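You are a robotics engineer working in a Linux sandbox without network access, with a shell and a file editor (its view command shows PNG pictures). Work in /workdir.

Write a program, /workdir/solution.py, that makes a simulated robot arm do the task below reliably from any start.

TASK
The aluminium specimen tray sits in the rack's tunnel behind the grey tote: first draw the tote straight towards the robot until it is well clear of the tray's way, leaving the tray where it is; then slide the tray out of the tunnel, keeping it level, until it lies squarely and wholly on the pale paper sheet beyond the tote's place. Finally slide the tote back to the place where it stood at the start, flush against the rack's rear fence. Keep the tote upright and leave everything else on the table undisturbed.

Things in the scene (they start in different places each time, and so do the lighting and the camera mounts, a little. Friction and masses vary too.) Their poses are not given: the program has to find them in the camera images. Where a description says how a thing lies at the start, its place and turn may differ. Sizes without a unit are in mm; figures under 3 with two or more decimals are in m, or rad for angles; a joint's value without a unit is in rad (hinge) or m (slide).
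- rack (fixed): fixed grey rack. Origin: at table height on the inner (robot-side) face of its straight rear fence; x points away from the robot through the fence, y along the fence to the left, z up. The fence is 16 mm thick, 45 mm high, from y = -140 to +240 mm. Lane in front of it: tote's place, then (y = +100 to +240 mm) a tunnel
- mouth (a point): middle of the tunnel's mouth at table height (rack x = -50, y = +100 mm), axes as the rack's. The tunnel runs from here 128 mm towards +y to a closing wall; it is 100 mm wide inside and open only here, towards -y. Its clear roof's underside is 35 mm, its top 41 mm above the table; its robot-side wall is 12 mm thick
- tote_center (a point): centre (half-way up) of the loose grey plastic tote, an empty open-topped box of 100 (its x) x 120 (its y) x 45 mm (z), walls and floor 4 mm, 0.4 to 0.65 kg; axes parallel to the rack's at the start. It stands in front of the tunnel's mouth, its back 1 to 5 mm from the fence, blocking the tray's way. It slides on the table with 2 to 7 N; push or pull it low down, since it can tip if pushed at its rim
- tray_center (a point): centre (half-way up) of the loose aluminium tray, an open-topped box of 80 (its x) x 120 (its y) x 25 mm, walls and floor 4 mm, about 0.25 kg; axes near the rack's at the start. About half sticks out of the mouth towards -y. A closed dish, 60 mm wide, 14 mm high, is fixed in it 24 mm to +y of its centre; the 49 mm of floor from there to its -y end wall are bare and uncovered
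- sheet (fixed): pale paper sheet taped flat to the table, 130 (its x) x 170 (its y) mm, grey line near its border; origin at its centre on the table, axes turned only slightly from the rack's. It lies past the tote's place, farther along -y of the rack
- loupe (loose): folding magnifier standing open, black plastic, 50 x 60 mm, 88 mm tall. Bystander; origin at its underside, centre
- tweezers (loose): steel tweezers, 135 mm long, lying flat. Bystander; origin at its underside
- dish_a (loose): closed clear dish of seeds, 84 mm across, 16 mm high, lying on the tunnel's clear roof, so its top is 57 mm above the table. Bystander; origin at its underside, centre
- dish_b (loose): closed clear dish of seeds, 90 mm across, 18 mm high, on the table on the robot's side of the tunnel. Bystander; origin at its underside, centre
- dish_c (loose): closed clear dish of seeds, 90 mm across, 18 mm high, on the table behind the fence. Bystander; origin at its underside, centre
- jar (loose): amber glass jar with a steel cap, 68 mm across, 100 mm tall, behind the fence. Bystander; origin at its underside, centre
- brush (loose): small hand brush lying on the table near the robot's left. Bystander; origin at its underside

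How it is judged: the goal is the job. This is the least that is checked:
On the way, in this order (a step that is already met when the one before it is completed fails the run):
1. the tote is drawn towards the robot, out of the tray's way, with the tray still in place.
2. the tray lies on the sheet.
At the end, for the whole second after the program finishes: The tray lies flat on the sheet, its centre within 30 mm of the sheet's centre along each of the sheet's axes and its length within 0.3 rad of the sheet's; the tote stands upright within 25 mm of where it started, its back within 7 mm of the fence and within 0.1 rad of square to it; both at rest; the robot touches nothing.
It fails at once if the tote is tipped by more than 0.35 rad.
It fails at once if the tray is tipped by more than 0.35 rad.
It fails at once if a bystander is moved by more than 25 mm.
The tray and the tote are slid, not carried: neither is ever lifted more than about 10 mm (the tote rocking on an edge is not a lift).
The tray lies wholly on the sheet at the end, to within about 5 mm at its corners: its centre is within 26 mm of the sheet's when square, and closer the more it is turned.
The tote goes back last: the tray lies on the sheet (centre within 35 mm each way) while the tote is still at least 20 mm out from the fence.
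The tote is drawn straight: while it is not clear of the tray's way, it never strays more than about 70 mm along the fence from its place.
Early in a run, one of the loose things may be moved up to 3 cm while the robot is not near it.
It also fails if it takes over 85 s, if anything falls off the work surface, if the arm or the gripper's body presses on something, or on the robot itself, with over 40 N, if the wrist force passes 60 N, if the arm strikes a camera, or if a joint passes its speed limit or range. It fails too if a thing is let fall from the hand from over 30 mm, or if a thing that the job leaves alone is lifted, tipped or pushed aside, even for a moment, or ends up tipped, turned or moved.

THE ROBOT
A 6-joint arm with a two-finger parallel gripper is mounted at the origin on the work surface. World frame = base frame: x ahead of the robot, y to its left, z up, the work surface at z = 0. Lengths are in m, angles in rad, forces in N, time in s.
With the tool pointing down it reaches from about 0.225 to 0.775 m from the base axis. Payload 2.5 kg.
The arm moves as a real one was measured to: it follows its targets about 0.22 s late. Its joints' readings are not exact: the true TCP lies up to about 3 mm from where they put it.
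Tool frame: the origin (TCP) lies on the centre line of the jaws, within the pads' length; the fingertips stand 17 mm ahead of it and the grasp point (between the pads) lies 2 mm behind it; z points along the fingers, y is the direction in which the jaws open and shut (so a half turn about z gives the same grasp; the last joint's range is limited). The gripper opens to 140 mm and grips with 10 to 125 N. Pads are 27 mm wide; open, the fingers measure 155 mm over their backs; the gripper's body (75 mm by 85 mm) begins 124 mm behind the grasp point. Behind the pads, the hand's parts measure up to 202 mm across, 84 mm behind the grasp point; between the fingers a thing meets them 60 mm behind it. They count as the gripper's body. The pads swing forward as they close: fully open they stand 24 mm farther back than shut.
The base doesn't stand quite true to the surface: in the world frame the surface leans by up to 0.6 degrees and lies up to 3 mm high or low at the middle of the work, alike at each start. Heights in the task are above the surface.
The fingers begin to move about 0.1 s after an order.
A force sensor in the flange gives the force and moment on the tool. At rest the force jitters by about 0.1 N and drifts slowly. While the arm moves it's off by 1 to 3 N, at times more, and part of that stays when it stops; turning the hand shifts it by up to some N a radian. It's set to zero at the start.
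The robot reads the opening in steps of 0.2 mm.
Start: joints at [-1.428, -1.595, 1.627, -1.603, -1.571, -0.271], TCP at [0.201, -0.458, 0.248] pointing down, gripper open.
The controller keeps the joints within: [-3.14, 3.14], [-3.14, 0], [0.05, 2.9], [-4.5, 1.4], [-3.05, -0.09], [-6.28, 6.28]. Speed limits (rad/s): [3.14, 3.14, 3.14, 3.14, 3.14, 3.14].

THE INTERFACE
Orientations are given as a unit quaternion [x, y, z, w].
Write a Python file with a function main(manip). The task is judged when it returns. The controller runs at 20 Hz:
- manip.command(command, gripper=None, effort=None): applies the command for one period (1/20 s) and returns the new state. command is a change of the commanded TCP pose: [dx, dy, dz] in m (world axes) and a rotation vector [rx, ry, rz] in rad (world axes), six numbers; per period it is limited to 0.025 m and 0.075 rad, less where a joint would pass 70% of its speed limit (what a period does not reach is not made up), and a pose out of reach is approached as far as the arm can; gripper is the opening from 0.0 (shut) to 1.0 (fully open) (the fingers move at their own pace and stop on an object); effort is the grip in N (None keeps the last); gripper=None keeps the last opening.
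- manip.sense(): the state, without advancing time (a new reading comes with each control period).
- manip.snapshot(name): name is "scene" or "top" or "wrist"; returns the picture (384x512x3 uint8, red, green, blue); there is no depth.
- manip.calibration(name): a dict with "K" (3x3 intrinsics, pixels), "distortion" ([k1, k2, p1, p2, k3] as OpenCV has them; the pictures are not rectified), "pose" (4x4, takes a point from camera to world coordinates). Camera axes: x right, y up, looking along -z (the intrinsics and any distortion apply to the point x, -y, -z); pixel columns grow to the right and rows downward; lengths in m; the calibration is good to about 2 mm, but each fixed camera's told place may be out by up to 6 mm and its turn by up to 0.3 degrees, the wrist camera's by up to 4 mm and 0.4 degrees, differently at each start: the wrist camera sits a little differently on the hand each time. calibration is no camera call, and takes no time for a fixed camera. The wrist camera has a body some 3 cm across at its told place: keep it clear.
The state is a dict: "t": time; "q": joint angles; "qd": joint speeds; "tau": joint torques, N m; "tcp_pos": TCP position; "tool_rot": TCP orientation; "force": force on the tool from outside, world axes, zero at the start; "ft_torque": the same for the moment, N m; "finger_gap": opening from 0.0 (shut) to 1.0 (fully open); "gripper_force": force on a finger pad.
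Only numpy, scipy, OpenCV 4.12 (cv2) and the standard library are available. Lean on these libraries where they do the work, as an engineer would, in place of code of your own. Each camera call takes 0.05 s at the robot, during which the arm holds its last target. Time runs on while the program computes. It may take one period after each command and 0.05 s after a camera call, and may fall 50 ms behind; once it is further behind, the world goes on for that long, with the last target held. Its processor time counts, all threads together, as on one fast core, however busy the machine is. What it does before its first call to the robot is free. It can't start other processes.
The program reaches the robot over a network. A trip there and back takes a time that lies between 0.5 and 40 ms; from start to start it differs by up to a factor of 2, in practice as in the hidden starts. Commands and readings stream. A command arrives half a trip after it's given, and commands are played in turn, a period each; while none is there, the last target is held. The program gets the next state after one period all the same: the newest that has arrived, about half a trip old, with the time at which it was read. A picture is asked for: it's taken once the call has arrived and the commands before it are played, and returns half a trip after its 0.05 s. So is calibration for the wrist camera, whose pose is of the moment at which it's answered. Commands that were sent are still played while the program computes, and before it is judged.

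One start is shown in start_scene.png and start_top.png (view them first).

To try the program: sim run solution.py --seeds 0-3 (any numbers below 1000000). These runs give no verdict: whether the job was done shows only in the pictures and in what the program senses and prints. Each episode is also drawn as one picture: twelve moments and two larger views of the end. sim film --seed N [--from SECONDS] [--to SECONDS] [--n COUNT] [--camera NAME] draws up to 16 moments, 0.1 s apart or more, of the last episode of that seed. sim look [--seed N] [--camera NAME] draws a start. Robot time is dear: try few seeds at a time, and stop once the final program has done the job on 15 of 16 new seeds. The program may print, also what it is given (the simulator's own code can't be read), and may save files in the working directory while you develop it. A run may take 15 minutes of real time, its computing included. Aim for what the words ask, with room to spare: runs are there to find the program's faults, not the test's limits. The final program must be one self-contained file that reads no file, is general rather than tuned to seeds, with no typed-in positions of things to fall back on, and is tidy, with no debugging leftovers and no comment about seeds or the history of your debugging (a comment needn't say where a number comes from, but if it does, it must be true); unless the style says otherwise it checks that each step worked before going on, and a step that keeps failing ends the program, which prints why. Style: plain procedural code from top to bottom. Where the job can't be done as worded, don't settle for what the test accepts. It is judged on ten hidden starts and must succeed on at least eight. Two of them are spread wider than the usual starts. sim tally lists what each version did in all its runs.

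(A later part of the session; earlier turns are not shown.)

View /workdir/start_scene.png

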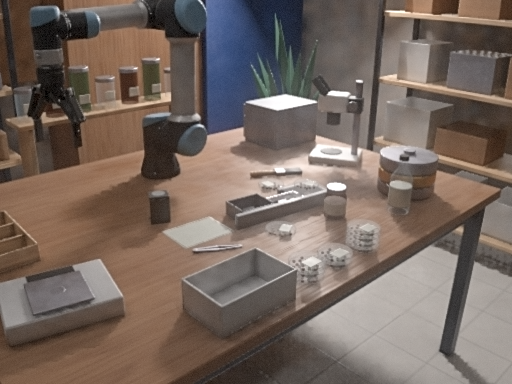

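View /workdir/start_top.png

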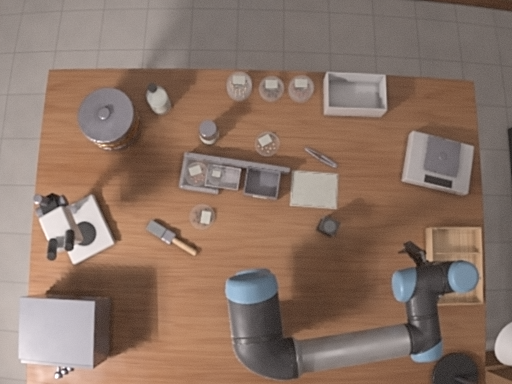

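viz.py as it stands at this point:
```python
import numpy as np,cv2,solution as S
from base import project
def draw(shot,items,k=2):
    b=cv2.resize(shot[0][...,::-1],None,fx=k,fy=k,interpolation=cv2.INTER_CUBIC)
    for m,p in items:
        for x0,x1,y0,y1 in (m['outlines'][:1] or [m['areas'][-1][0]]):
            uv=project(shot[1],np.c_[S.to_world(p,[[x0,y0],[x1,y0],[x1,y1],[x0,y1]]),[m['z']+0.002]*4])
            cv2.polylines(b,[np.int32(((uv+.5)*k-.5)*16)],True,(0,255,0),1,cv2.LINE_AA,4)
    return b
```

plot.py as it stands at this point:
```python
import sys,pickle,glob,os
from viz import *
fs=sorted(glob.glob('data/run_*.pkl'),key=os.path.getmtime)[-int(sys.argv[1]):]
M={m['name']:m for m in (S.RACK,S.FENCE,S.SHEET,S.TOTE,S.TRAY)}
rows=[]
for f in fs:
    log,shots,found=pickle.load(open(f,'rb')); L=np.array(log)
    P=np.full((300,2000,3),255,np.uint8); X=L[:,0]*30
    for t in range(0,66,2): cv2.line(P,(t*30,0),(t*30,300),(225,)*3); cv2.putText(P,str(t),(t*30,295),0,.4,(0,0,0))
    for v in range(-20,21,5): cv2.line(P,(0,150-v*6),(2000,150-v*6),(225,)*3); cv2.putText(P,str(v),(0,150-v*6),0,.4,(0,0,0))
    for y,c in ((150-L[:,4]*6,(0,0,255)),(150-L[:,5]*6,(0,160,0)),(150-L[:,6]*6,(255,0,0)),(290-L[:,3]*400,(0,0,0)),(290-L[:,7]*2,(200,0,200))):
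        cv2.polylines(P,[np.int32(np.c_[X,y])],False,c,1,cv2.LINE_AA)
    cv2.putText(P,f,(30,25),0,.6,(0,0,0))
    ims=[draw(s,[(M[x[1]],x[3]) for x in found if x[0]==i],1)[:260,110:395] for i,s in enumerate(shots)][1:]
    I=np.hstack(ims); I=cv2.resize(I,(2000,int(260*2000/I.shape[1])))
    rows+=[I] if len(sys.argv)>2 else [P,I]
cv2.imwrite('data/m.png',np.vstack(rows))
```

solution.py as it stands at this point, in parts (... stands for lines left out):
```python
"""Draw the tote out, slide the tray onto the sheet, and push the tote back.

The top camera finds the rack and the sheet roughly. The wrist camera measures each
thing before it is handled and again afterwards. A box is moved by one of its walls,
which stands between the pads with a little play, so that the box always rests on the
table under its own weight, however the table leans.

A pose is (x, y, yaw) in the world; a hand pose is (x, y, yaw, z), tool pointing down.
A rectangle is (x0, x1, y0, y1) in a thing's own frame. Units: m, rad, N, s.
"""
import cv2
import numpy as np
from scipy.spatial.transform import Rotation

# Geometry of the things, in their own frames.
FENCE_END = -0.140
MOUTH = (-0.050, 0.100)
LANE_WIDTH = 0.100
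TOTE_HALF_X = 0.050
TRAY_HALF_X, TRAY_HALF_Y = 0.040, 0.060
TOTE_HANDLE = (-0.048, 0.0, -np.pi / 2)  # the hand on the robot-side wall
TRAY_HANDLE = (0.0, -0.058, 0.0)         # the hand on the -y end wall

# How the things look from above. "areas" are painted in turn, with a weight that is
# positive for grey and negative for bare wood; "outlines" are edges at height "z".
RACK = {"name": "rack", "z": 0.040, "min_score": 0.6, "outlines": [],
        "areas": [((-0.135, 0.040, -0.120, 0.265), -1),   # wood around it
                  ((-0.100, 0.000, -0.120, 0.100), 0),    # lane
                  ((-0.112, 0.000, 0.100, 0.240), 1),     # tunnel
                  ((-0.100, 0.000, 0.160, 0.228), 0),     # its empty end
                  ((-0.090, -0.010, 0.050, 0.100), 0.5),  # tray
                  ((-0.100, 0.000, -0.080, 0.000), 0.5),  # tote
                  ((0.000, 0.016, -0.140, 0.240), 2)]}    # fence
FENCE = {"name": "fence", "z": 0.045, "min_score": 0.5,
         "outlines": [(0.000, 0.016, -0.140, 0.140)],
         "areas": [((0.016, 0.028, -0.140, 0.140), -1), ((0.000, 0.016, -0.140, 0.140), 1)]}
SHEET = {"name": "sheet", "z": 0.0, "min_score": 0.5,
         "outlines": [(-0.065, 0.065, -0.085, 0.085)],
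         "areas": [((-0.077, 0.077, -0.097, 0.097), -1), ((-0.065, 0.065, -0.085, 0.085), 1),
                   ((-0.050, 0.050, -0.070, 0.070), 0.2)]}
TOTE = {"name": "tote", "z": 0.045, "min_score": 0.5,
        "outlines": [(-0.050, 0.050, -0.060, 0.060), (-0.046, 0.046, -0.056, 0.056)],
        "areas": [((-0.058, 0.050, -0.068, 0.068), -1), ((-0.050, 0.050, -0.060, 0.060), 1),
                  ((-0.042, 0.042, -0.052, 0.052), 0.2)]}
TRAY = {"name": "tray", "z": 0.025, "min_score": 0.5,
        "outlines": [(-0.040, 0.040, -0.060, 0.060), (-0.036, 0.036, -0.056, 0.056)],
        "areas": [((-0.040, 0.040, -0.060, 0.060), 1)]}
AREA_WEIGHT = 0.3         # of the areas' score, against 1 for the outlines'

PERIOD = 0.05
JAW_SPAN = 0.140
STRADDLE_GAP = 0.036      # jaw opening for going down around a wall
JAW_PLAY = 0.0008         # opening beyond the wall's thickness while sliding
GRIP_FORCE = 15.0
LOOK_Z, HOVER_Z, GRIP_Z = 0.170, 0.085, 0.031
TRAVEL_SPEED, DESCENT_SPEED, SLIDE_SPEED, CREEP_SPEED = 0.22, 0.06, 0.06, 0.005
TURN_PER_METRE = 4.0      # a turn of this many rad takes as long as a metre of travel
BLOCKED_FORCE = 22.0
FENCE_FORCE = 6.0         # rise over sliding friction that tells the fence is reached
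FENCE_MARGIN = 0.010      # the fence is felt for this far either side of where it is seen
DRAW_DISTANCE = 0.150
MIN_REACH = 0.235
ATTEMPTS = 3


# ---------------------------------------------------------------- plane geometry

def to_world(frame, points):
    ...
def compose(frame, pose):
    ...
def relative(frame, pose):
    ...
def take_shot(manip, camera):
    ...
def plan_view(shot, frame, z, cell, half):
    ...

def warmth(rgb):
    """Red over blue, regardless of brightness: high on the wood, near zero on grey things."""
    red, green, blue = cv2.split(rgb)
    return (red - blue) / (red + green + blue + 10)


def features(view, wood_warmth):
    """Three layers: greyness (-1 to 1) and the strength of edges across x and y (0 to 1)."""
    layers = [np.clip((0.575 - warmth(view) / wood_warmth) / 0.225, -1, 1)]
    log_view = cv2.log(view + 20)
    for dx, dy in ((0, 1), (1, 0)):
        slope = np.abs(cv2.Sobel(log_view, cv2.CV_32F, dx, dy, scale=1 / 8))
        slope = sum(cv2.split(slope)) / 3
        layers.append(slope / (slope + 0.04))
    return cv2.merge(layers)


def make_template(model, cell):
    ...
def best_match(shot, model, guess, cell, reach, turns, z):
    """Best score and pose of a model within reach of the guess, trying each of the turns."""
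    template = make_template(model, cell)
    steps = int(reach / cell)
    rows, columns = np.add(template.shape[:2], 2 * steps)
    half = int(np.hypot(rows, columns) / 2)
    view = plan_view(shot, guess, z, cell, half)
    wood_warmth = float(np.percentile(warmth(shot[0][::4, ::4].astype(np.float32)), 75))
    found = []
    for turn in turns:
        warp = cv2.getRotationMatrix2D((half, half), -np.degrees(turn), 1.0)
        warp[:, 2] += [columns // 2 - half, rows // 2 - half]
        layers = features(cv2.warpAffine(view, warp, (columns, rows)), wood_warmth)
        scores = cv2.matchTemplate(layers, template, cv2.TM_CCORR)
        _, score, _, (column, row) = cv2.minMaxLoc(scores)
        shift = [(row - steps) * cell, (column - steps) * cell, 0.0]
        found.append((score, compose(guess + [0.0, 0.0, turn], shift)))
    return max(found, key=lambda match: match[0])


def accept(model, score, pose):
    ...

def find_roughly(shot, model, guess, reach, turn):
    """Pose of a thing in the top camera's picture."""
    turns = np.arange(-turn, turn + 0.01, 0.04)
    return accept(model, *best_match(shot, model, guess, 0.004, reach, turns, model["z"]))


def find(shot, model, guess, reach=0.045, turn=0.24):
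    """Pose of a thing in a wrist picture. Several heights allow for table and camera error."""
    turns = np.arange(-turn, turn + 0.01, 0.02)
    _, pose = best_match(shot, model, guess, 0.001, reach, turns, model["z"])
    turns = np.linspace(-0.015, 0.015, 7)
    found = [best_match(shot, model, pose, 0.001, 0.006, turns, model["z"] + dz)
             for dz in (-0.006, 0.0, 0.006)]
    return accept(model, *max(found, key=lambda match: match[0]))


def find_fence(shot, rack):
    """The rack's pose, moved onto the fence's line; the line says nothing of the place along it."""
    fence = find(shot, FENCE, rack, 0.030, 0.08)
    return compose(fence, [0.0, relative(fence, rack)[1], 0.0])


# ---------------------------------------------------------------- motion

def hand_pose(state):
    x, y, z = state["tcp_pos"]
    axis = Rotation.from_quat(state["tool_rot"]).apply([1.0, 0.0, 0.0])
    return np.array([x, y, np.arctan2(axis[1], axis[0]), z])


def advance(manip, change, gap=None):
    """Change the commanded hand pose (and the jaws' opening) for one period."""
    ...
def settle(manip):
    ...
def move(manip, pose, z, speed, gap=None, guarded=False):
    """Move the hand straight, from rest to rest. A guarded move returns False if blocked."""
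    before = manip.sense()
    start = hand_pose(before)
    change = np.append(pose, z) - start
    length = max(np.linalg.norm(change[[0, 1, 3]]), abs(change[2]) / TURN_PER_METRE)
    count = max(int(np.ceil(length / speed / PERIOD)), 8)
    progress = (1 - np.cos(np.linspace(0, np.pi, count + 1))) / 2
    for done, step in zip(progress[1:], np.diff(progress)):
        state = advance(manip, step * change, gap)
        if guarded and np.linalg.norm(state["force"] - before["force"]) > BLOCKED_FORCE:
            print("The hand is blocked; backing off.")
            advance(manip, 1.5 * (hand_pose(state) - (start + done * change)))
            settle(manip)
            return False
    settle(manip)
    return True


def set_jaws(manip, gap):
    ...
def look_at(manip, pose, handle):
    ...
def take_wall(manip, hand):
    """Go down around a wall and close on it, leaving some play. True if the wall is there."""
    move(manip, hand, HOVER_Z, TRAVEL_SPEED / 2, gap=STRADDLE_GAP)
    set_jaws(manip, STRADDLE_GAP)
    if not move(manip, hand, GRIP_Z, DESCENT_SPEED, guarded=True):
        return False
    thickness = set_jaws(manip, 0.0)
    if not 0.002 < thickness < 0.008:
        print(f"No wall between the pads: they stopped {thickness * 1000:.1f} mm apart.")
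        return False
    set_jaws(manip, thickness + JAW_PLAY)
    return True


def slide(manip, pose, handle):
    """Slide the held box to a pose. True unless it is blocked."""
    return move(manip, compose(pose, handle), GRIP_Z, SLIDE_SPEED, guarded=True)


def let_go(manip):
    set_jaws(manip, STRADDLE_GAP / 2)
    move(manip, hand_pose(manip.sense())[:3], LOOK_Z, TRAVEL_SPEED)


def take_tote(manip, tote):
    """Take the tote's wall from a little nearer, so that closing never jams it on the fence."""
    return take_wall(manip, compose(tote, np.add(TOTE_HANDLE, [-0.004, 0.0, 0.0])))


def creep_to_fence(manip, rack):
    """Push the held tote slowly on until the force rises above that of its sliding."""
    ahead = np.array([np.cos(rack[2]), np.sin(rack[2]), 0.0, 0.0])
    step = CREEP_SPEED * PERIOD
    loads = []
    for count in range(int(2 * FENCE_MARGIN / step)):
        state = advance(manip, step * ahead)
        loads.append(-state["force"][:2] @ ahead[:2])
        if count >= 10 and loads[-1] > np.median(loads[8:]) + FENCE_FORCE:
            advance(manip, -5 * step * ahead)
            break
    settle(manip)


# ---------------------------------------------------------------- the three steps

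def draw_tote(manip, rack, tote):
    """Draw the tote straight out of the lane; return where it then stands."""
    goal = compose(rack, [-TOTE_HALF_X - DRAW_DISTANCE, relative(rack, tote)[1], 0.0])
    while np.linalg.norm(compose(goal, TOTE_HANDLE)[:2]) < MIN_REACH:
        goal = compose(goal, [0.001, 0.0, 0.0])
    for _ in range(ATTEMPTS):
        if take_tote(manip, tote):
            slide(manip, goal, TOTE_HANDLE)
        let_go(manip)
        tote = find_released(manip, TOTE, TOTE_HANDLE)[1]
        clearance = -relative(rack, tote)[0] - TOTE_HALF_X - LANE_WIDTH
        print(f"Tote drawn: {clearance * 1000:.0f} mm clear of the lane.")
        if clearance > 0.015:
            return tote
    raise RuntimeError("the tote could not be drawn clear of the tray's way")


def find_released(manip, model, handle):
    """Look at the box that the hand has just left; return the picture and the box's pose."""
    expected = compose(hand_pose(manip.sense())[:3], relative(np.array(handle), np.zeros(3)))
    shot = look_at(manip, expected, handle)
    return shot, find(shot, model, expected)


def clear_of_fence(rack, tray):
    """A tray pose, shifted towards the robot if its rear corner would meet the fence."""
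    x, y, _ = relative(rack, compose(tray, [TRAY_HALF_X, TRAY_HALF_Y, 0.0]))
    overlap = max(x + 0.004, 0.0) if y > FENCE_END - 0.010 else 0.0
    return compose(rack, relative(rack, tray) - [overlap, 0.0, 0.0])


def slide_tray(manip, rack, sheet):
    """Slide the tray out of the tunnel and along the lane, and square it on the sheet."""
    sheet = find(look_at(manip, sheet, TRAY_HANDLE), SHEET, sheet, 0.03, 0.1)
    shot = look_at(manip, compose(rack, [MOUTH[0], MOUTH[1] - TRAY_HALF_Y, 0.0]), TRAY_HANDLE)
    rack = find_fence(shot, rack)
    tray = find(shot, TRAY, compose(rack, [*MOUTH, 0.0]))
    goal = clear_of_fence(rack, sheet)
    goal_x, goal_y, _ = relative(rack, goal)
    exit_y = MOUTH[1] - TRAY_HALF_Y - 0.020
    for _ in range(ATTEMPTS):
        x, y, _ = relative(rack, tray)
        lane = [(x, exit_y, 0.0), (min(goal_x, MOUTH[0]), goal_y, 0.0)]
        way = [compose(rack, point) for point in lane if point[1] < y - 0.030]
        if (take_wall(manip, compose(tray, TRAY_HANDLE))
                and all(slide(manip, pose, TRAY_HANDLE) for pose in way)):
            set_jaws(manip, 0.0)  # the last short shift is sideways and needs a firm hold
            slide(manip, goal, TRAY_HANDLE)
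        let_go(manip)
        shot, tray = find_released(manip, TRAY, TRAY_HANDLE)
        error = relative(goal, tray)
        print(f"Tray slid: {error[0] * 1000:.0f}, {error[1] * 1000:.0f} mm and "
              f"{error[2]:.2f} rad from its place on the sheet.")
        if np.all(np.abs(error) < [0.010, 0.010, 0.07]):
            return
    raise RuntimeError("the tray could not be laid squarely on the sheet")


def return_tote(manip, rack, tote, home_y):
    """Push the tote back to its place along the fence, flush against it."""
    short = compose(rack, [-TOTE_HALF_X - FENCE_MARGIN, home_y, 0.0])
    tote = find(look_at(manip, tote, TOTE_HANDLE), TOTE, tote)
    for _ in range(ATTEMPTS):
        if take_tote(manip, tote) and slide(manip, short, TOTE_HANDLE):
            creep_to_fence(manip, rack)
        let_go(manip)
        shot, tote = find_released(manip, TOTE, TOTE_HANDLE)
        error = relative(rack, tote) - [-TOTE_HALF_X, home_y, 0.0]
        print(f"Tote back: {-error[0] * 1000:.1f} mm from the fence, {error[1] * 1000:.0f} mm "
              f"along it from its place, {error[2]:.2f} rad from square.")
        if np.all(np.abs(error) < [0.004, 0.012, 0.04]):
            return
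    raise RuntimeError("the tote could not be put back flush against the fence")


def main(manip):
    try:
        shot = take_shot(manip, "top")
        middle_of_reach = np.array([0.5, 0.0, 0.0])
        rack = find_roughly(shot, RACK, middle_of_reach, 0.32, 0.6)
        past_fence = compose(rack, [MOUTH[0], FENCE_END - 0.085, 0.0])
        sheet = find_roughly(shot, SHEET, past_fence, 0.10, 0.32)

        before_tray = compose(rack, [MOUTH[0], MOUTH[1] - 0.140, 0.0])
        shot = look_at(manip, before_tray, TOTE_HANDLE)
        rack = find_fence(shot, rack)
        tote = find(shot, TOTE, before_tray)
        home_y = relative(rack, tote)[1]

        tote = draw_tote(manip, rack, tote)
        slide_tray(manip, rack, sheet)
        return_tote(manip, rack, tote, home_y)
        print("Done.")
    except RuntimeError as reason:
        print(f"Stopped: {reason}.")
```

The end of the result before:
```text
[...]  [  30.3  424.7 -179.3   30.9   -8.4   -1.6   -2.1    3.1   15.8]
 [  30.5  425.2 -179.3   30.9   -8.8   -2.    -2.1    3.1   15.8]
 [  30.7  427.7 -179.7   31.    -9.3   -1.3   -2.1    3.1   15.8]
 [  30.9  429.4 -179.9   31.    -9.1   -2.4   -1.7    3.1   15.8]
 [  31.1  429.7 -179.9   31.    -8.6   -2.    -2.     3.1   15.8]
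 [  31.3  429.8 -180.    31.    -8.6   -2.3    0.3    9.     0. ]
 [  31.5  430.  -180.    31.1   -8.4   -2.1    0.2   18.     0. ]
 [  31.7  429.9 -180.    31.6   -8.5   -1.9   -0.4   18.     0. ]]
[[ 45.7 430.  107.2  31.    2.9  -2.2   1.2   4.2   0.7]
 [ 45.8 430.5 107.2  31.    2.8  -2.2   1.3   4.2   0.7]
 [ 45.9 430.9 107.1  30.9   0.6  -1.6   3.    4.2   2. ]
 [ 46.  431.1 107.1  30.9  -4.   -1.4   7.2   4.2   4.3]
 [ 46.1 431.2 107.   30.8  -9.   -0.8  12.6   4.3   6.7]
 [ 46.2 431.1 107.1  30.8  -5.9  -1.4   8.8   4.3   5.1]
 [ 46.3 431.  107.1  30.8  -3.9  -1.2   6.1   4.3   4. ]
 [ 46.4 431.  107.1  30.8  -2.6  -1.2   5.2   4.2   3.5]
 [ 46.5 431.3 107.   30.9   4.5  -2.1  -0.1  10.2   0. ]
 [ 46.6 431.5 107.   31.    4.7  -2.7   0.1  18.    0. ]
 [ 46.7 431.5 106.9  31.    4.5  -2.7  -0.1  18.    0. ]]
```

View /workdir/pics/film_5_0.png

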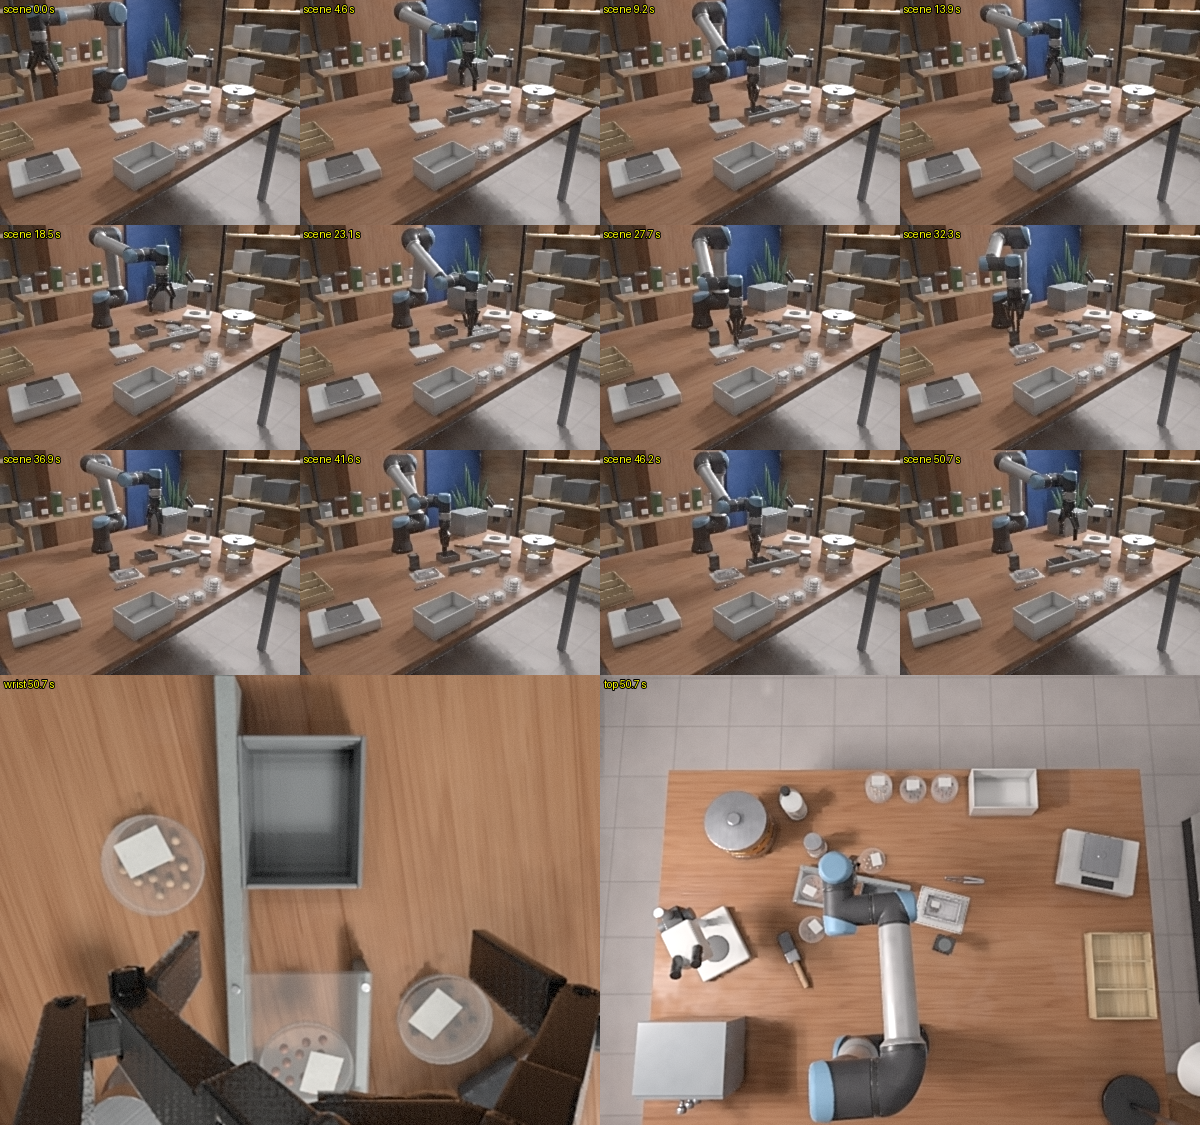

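```bash
cd /workdir; python3 - <<'E'
s=open('solution.py').read()
s=s.replace("JAW_PLAY = 0.0008         # opening beyond the wall's thickness while sliding","SLIDING_GAP = 0.0048      # jaw opening while sliding: the 4 mm wall and a little play")
s=s.replace("set_jaws(manip, thickness + JAW_PLAY)","set_jaws(manip, SLIDING_GAP)")
s=s.replace("0.002 < thickness","0.0012 < thickness").replace("TURN_PER_METRE = 4.0","TURN_PER_METRE = 3.5")
open('solution.py','w').write(s)
E
grep -n "SLIDING_GAP\|JAW_PLAY" solution.py
cat > t3.py <<'E'
import pickle
from viz import *
def acc(m,s,p): print('  ',m['name'],round(s,2)); return p
S.accept=acc
for f in ('537_123','535_183'):
    log,shots,found=pickle.load(open(f'data/run_{f}.pkl','rb'))
    sh=found[5]; print('empty sheet'); S.find(shots[sh[0]],S.TRAY,sh[3]); S.find(shots[sh[0]],S.TOTE,sh[3])
    print('empty lane'); S.find(shots[4],S.TOTE,found[3][3]); S.find(shots[4],S.TRAY,found[3][3]);  S.find(shots[4],S.SHEET,found[3][3])
    print('empty tunnel'); S.find(shots[-1],S.TRAY,found[7][3])
E
python3 t3.py
cat solution.py wrap.txt > dev.py; sim run dev.py --seeds 5-7; python3 plot.py 3
```

View /workdir/data/m.png

```text
53:SLIDING_GAP = 0.0048      # jaw opening while sliding: the 4 mm wall and a little play
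259:    set_jaws(manip, SLIDING_GAP)
empty sheet
   tray 0.56
   tote 0.51
empty lane
   tote 0.28
   tray 0.2
   sheet 0.35
empty tunnel
   tray 0.44
empty sheet
   tray 0.56
   tote 0.49
empty lane
   tote 0.29
   tray 0.23
   sheet 0.42
empty tunnel
   tray 0.38
seed 5: ran (51.38 s, 2.12 s of it while the program computed)
  peaks (forces smoothed over 0.04 s; joint_speed as a share of its limit): {'wrist_N': 16.32, 'joint_speed': 0.55}
  printed:
    Tote drawn: 51 mm clear of the lane.
    Tray slid: -4, -4 mm and -0.00 rad from its place on the sheet.
    Tote back: -0.8 mm from the fence, 0 mm along it from its place, 0.00 rad from square.
    Done.
    523_190 rack:0.90 sheet:0.81 fence:0.81 tote:0.80 tote:0.73 sheet:0.82 fence:0.82 tray:0.80 tray:0.76 tote:0.74 tote:0.75
seed 6: ran (49.81 s, 1.96 s of it while the program computed)
  peaks (forces smoothed over 0.04 s; joint_speed as a share of its limit): {'wrist_N': 16.99, 'joint_speed': 0.49}
  printed:
    Tote drawn: 50 mm clear of the lane.
    Tray slid: 5, -2 mm and -0.00 rad from its place on the sheet.
    Tote back: -0.0 mm from the fence, -0 mm along it from its place, -0.00 rad from square.
    Done.
    543_-13 rack:0.92 sheet:0.77 fence:0.75 tote:0.72 tote:0.71 sheet:0.83 fence:0.68 tray:0.80 tray:0.77 tote:0.71 tote:0.71
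seed 7: ran (50.18 s, 2.36 s of it while the program computed)
  peaks (forces smoothed over 0.04 s; joint_speed as a share of its limit): {'wrist_N': 15.3, 'joint_speed': 0.49}
  printed:
    Tote drawn: 49 mm clear of the lane.
    Tray slid: 4, 1 mm and -0.00 rad from its place on the sheet.
    Tote back: -0.8 mm from the fence, -0 mm along it from its place, 0.00 rad from square.
    Done.
    655_-14 rack:0.88 sheet:0.80 fence:0.81 tote:0.77 tote:0.78 sheet:0.86 fence:0.77 tray:0.79 tray:0.77 tote:0.78 tote:0.74
seed 5 drawn, picture: /workdir/pics/film_8_5.png
seed 6 drawn, picture: /workdir/pics/film_8_6.png
seed 7 drawn, picture: /workdir/pics/film_8_7.png
3 run
```

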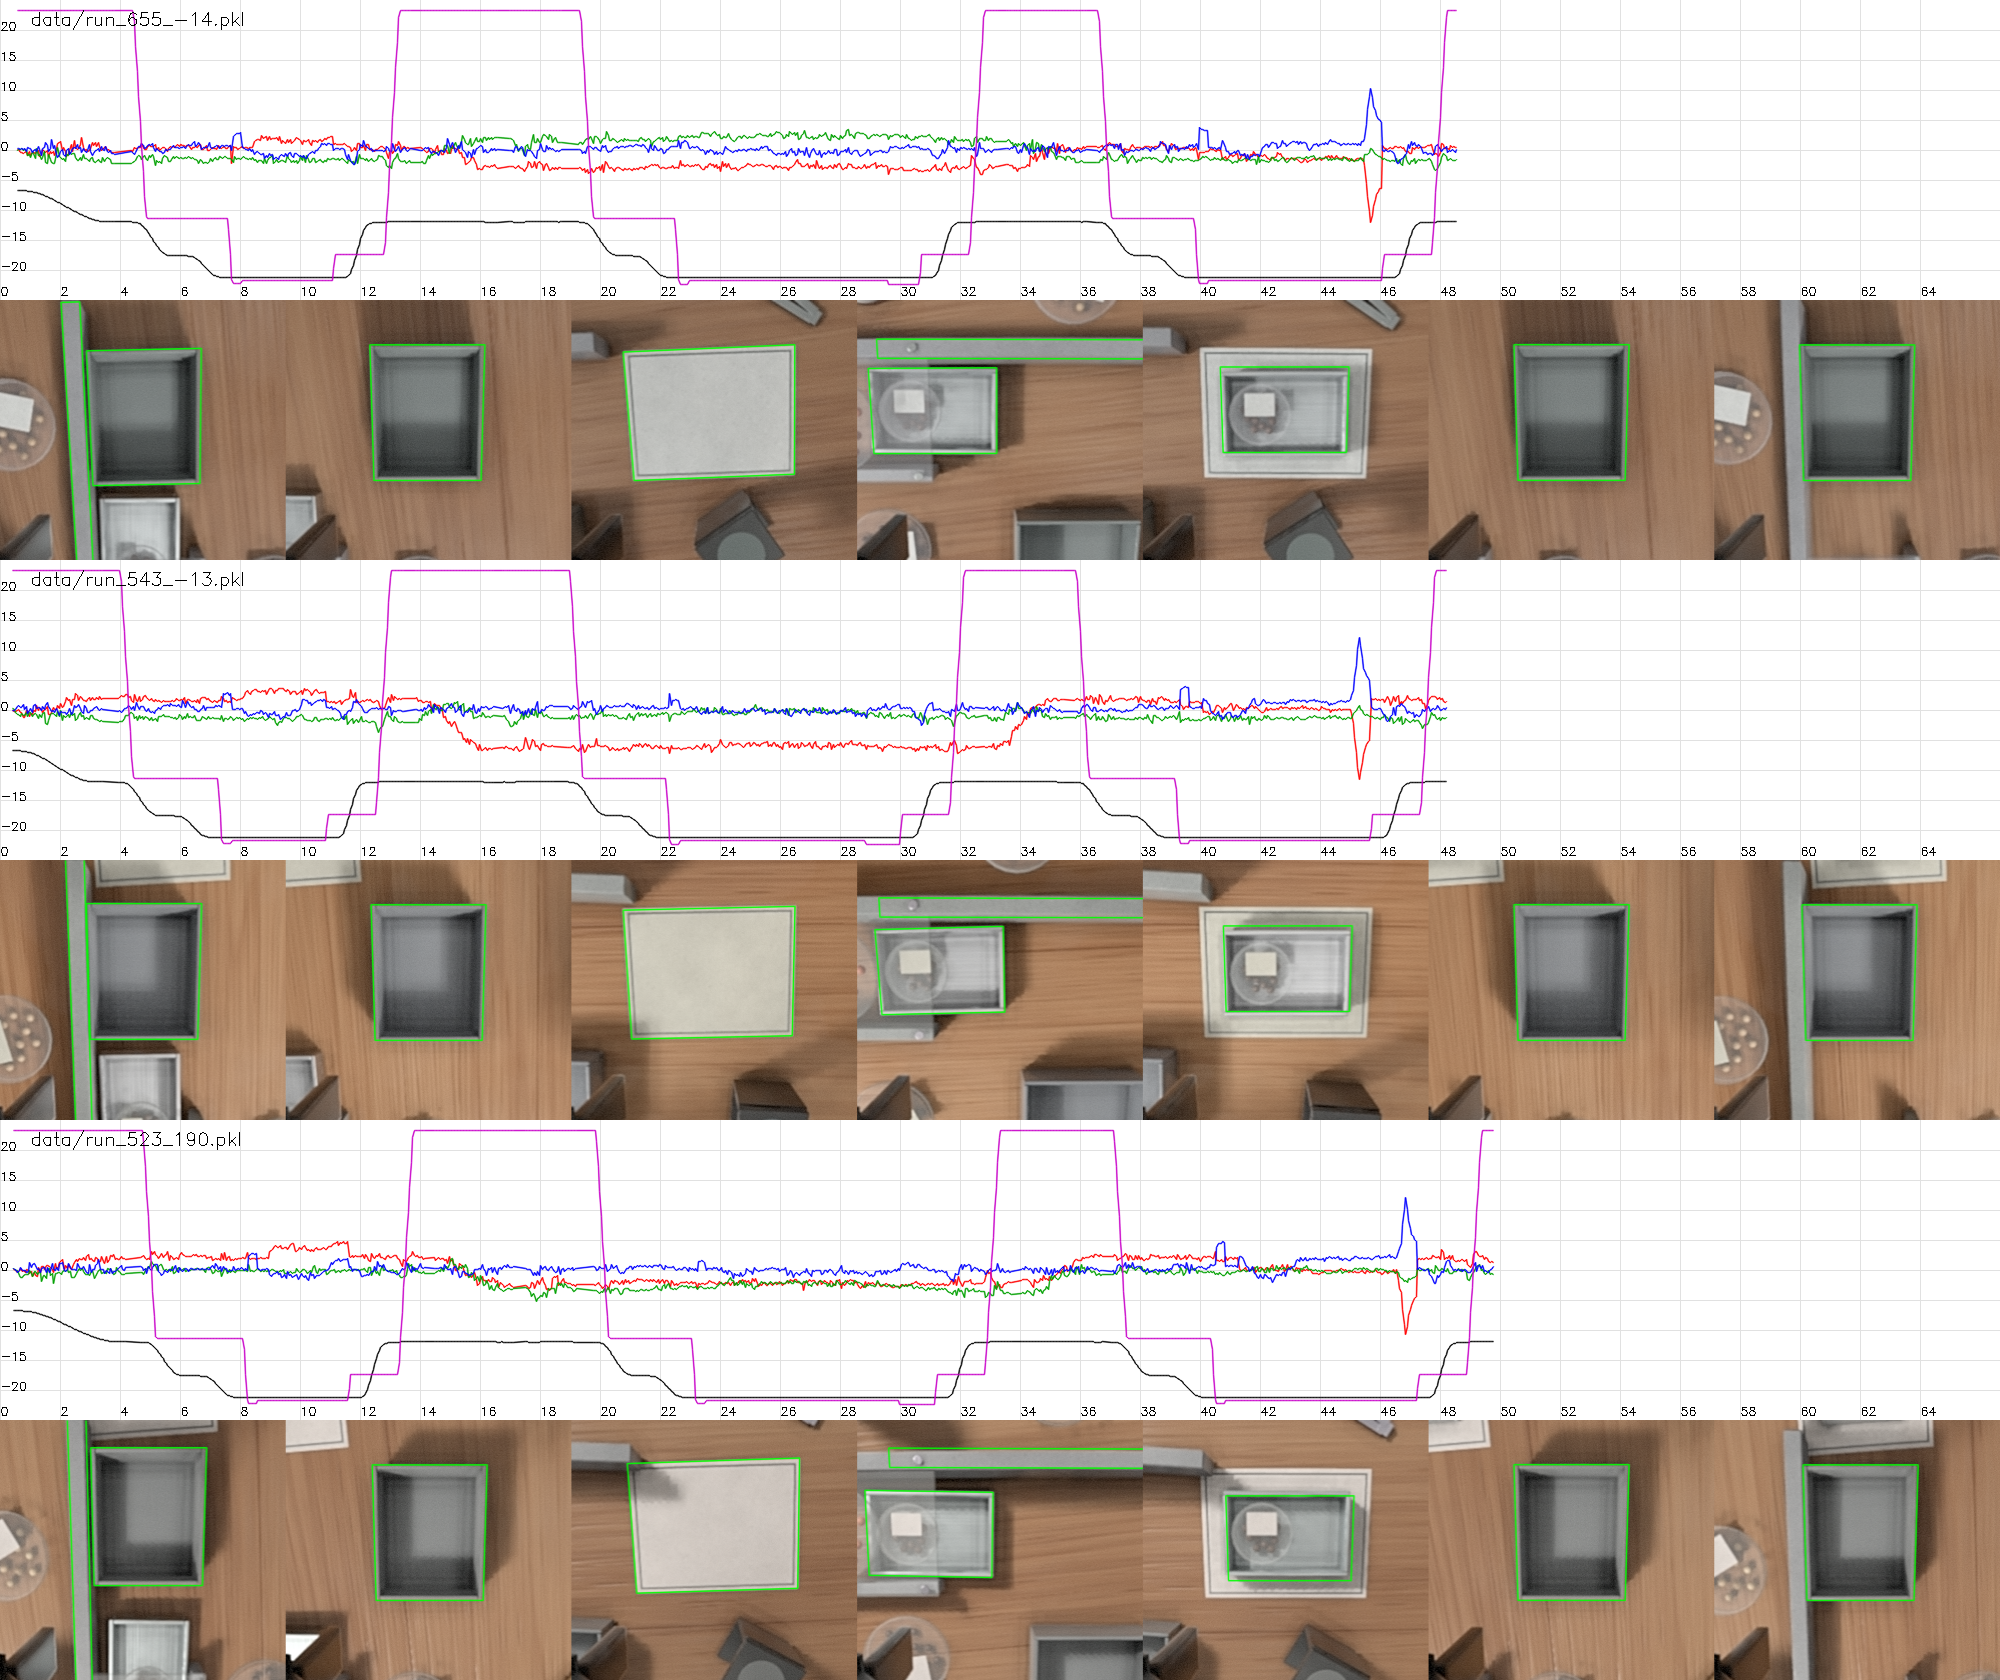

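```bash
cd /workdir; python3 - <<'E'
s=open('solution.py').read()
s=s.replace('"tray", "z": 0.025, "min_score": 0.5','"tray", "z": 0.025, "min_score": 0.61').replace('"tote", "z": 0.045, "min_score": 0.5','"tote", "z": 0.045, "min_score": 0.55')
s=s.replace("reach=0.045, turn=0.24","reach=0.060, turn=0.24")
a=s.index("def find_released"); b=s.index("def clear_of_fence")
s=s[:a]+s[b:]
s=s.replace('''def take_tote(''','''def find_released(manip, model, handle):
    """Look at the box that the hand has just left, and return its pose."""
    expected = compose(hand_pose(manip.sense())[:3], relative(np.array(handle), np.zeros(3)))
    return find(look_at(manip, expected, handle), model, expected)


def take_tote(''')
s=s.replace("TOTE_HANDLE)[1]\n","TOTE_HANDLE)\n").replace("shot, tray = find_rel","tray = find_rel").replace("shot, tote = find_rel","tote = find_rel")
s=s.replace("FENCE_END - 0.010","FENCE_END - 0.020")
s=s.replace("[0.010, 0.010, 0.07]","[0.012, 0.012, 0.07]")
s=s.replace("so that the box always rests on the\ntable under its own weight, however the table leans.","so that the box slides on the\ntable under its own weight, however the table leans.")
open('solution.py','w').write(s)
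E
for s in $(seq 100 135); do sim look --seed $s --camera top; done | awk '{print $2}' > data/looks.txt
cat > t4.py <<'E'
from viz import *
cal={'K':np.array([[457.0064,0,258.3643],[0,457.0064,193.3144],[0,0,1]]),'distortion':np.array([-0.1698,0,0,0,0]),'pose':np.array([[-0.0073,0.9882,-0.1528,0.2355],[-1,-0.0077,-0.0016,0.0169],[-0.0028,0.1528,0.9883,1.6019],[0,0,0,1]])}
sc=[]
def acc(m,s,p): sc.append(s); return p
S.accept=acc; out=[];R=[]
for f in open('data/looks.txt').read().split():
    shot=(cv2.imread(f)[...,::-1].copy(),cal)
    rack=S.find_roughly(shot,S.RACK,np.array([.5,0,0]),.32,.6)
    sh=S.find_roughly(shot,S.SHEET,S.compose(rack,[-.05,-.225,0]),.1,.32)
    R.append([*sc[-2:],*rack,*S.relative(rack,sh),np.linalg.norm(S.to_world(rack,[-.248,-.04]))])
    out.append(draw(shot,[(S.RACK,rack),(S.SHEET,sh),(S.TOTE,S.compose(rack,[-.2,-.04,0]))],1)[100:270,115:400])
np.set_printoptions(precision=3,suppress=True);print(np.min(R,0));print(np.max(R,0))
cv2.imwrite('data/m.png',np.vstack([np.hstack(out[i:i+6]) for i in range(0,36,6)]))
E
python3 t4.py
```

View /workdir/data/m.png

```text
[ 0.886  0.709  0.51  -0.091 -0.2   -0.063 -0.261 -0.08   0.275]
[ 0.94   0.84   0.677  0.184  0.2   -0.032 -0.213  0.12   0.429]
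```

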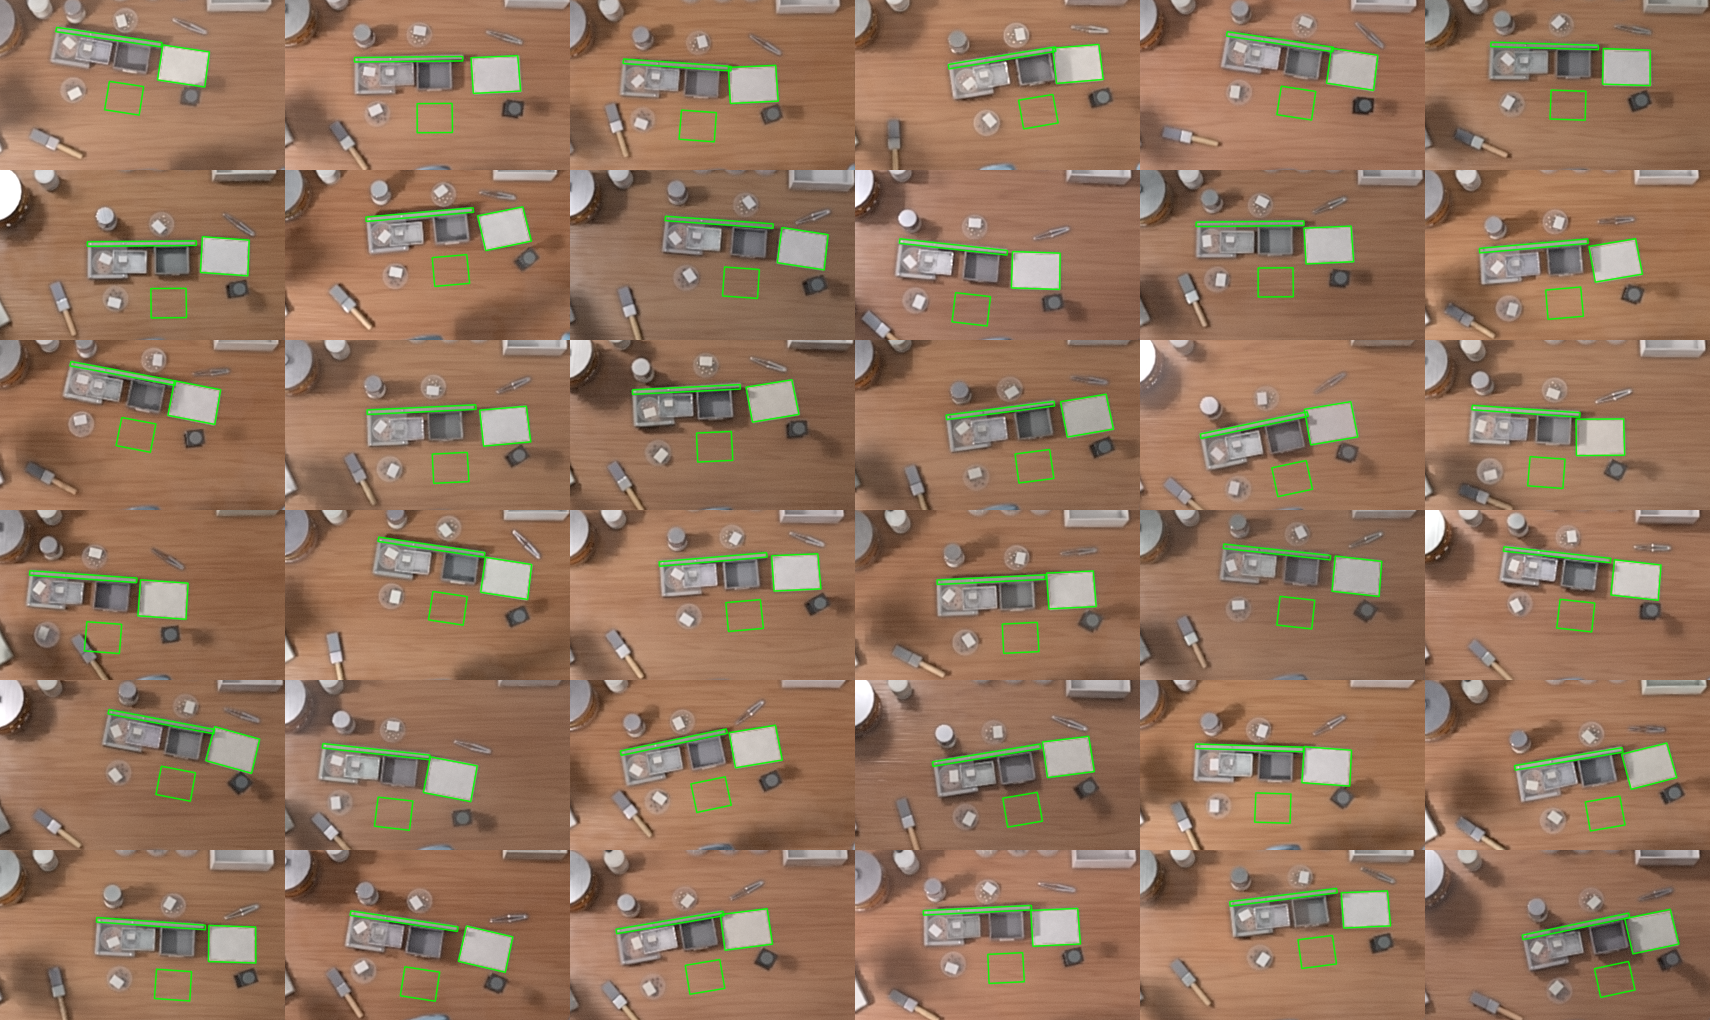

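```bash
cd /workdir; python3 - <<'E'
s=open('solution.py').read()
def rep(a,b):
    global s
    assert s.count(a)==1,a
    s=s.replace(a,b)
rep("TOTE_HALF_X = 0.050","TOTE_HALF_X, TOTE_HALF_Y = 0.050, 0.060")
rep("DRAW_DISTANCE = 0.150\n","""FIRM_HOLD_LENGTH = 0.030  # moves shorter than this are made with the wall pinched
DRAWS = np.linspace(0.150, 0.120, 7)  # distances to draw the tote, the preferred first
VEERS = np.linspace(0.0, 0.050, 11)   # and to veer away from the tunnel meanwhile
WANTED_ROOM = 0.020       # between the drawn tote and anything else on the table
""")
rep('''def features(view, wood_warmth):''','''def table_warmth(shot):
    """Warmth of the wood, which fills most of every picture."""
    return float(np.percentile(warmth(shot[0][::4, ::4].astype(np.float32)), 75))


def features(view, wood_warmth):''')
rep("wood_warmth = float(np.percentile(warmth(shot[0][::4, ::4].astype(np.float32)), 75))","wood_warmth = table_warmth(shot)")
rep('''

# ---------------------------------------------------------------- motion
''','''

def find_clutter(shot, rack, sheet):
    """Points (rack frame) on the robot's side of the lane that are greyer or paler than wood."""
    cell, half = 0.003, 115
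    view = cv2.GaussianBlur(plan_view(shot, rack, 0.010, cell, half), (3, 3), 0)
    grey = features(view, table_warmth(shot))[..., 0] > 0
    pale = cv2.morphologyEx(np.log(view[..., 1] + 20), cv2.MORPH_TOPHAT, np.ones((13, 13))) > 0.17
    mask = cv2.morphologyEx(np.uint8(grey | pale), cv2.MORPH_OPEN, np.ones((3, 3)))
    points = (np.argwhere(mask) - half) * cell
    on_sheet = np.all(np.abs(to_world(relative(sheet, rack), points)) < [0.077, 0.097], axis=1)
    return points[~on_sheet & (points[:, 0] < -LANE_WIDTH - 0.025)]


# ---------------------------------------------------------------- motion
''')
rep('''close on it, leaving some play. True''','''close on it. True''')
rep('''    set_jaws(manip, SLIDING_GAP)
    return True''','''    return True''')
rep('''    """Slide the held box to a pose. True unless it is blocked."""
    return move(manip, compose(pose, handle), GRIP_Z, SLIDE_SPEED, guarded=True)''','''    """Slide the held box to a pose, pinched only for a small correction. False if blocked."""
    hand = compose(pose, handle)
    length = np.linalg.norm(hand[:2] - manip.sense()["tcp_pos"][:2])
    set_jaws(manip, 0.0 if length < FIRM_HOLD_LENGTH else SLIDING_GAP)
    return move(manip, hand, GRIP_Z, SLIDE_SPEED, guarded=True)''')
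rep("state = advance(manip, step * ahead)","state = advance(manip, step * ahead, SLIDING_GAP)")
rep('''def draw_tote(manip, rack, tote):
    """Draw the tote straight out of the lane; return where it then stands."""
    goal = compose(rack, [-TOTE_HALF_X - DRAW_DISTANCE, relative(rack, tote)[1], 0.0])
    while np.linalg.norm(compose(goal, TOTE_HANDLE)[:2]) < MIN_REACH:
        goal = compose(goal, [0.001, 0.0, 0.0])
''','''def choose_parking(rack, home_y, clutter):
    """Where to draw the tote: far and straight, giving up either only to keep off clutter."""
    options = []
    for draw, veer in itertools.product(DRAWS, VEERS):
        path = np.linspace([-TOTE_HALF_X, home_y], [-TOTE_HALF_X - draw, home_y - veer], 16)
        outside = np.abs(clutter[:, None] - path) - [TOTE_HALF_X, TOTE_HALF_Y]
        room = np.linalg.norm(np.maximum(outside, 0), axis=2).min(initial=WANTED_ROOM)
        pose = compose(rack, [*path[-1], 0.0])
        if room > 0 and np.linalg.norm(compose(pose, TOTE_HANDLE)[:2]) > MIN_REACH:
            options.append((room + 0.3 * draw - 0.2 * veer, pose))
    if not options:
        raise RuntimeError("there is no free place to draw the tote to")
    return max(options, key=lambda option: option[0])[1]


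def draw_tote(manip, rack, tote, goal):
    """Draw the tote out of the lane; return where it then stands."""
''')
rep("clearance > 0.015","clearance > 0.012")
rep('''            set_jaws(manip, 0.0)  # the last short shift is sideways and needs a firm hold
''','')
rep('''0.10, 0.32)
''','''0.10, 0.32)
        clutter = find_clutter(shot, rack, sheet)
''')
rep("draw_tote(manip, rack, tote)\n","draw_tote(manip, rack, tote, choose_parking(rack, home_y, clutter))\n")
rep("import cv2\n","import itertools\n\nimport cv2\n")
rep("MIN_REACH = 0.235","MIN_REACH = 0.228")
open('solution.py','w').write(s)
E
cat > t5.py <<'E'
from viz import *
exec(open('t4.py').read().split('\n')[1])
out=[]
for k,f in enumerate(open('data/looks.txt').read().split()):
    shot=(cv2.imread(f)[...,::-1].copy(),cal)
    rack=S.find_roughly(shot,S.RACK,np.array([.5,0,0]),.32,.6)
    sh=S.find_roughly(shot,S.SHEET,S.compose(rack,[-.05,-.225,0]),.1,.32)
    c=S.find_clutter(shot,rack,sh); p=S.relative(rack,S.choose_parking(rack,-.04,c))
    if abs(p[0]+.2)+abs(p[1]+.04)>1e-6: print(100+k,p)
    v=np.uint8(S.plan_view(shot,rack,.01,.0015,240))[...,::-1].copy()
    for x,y in np.int32(np.rint(c/.0015)+240): v[x,y]=(255,0,0)
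    q=np.int32(np.array([p[:2]-[.05,.06],p[:2]+[.05,.06]])/.0015+240)[:,::-1]
    cv2.rectangle(v,tuple(q[0].tolist()),tuple(q[1].tolist()),(0,255,0))
    out.append(v[:200,60:380][::-1,::-1])
cv2.imwrite('data/m.png',np.vstack([np.hstack(out[i:i+6]) for i in range(0,36,6)]))
E
python3 t5.py
```

View /workdir/data/m.png

```text
118 [-0.195 -0.09   0.   ]
```

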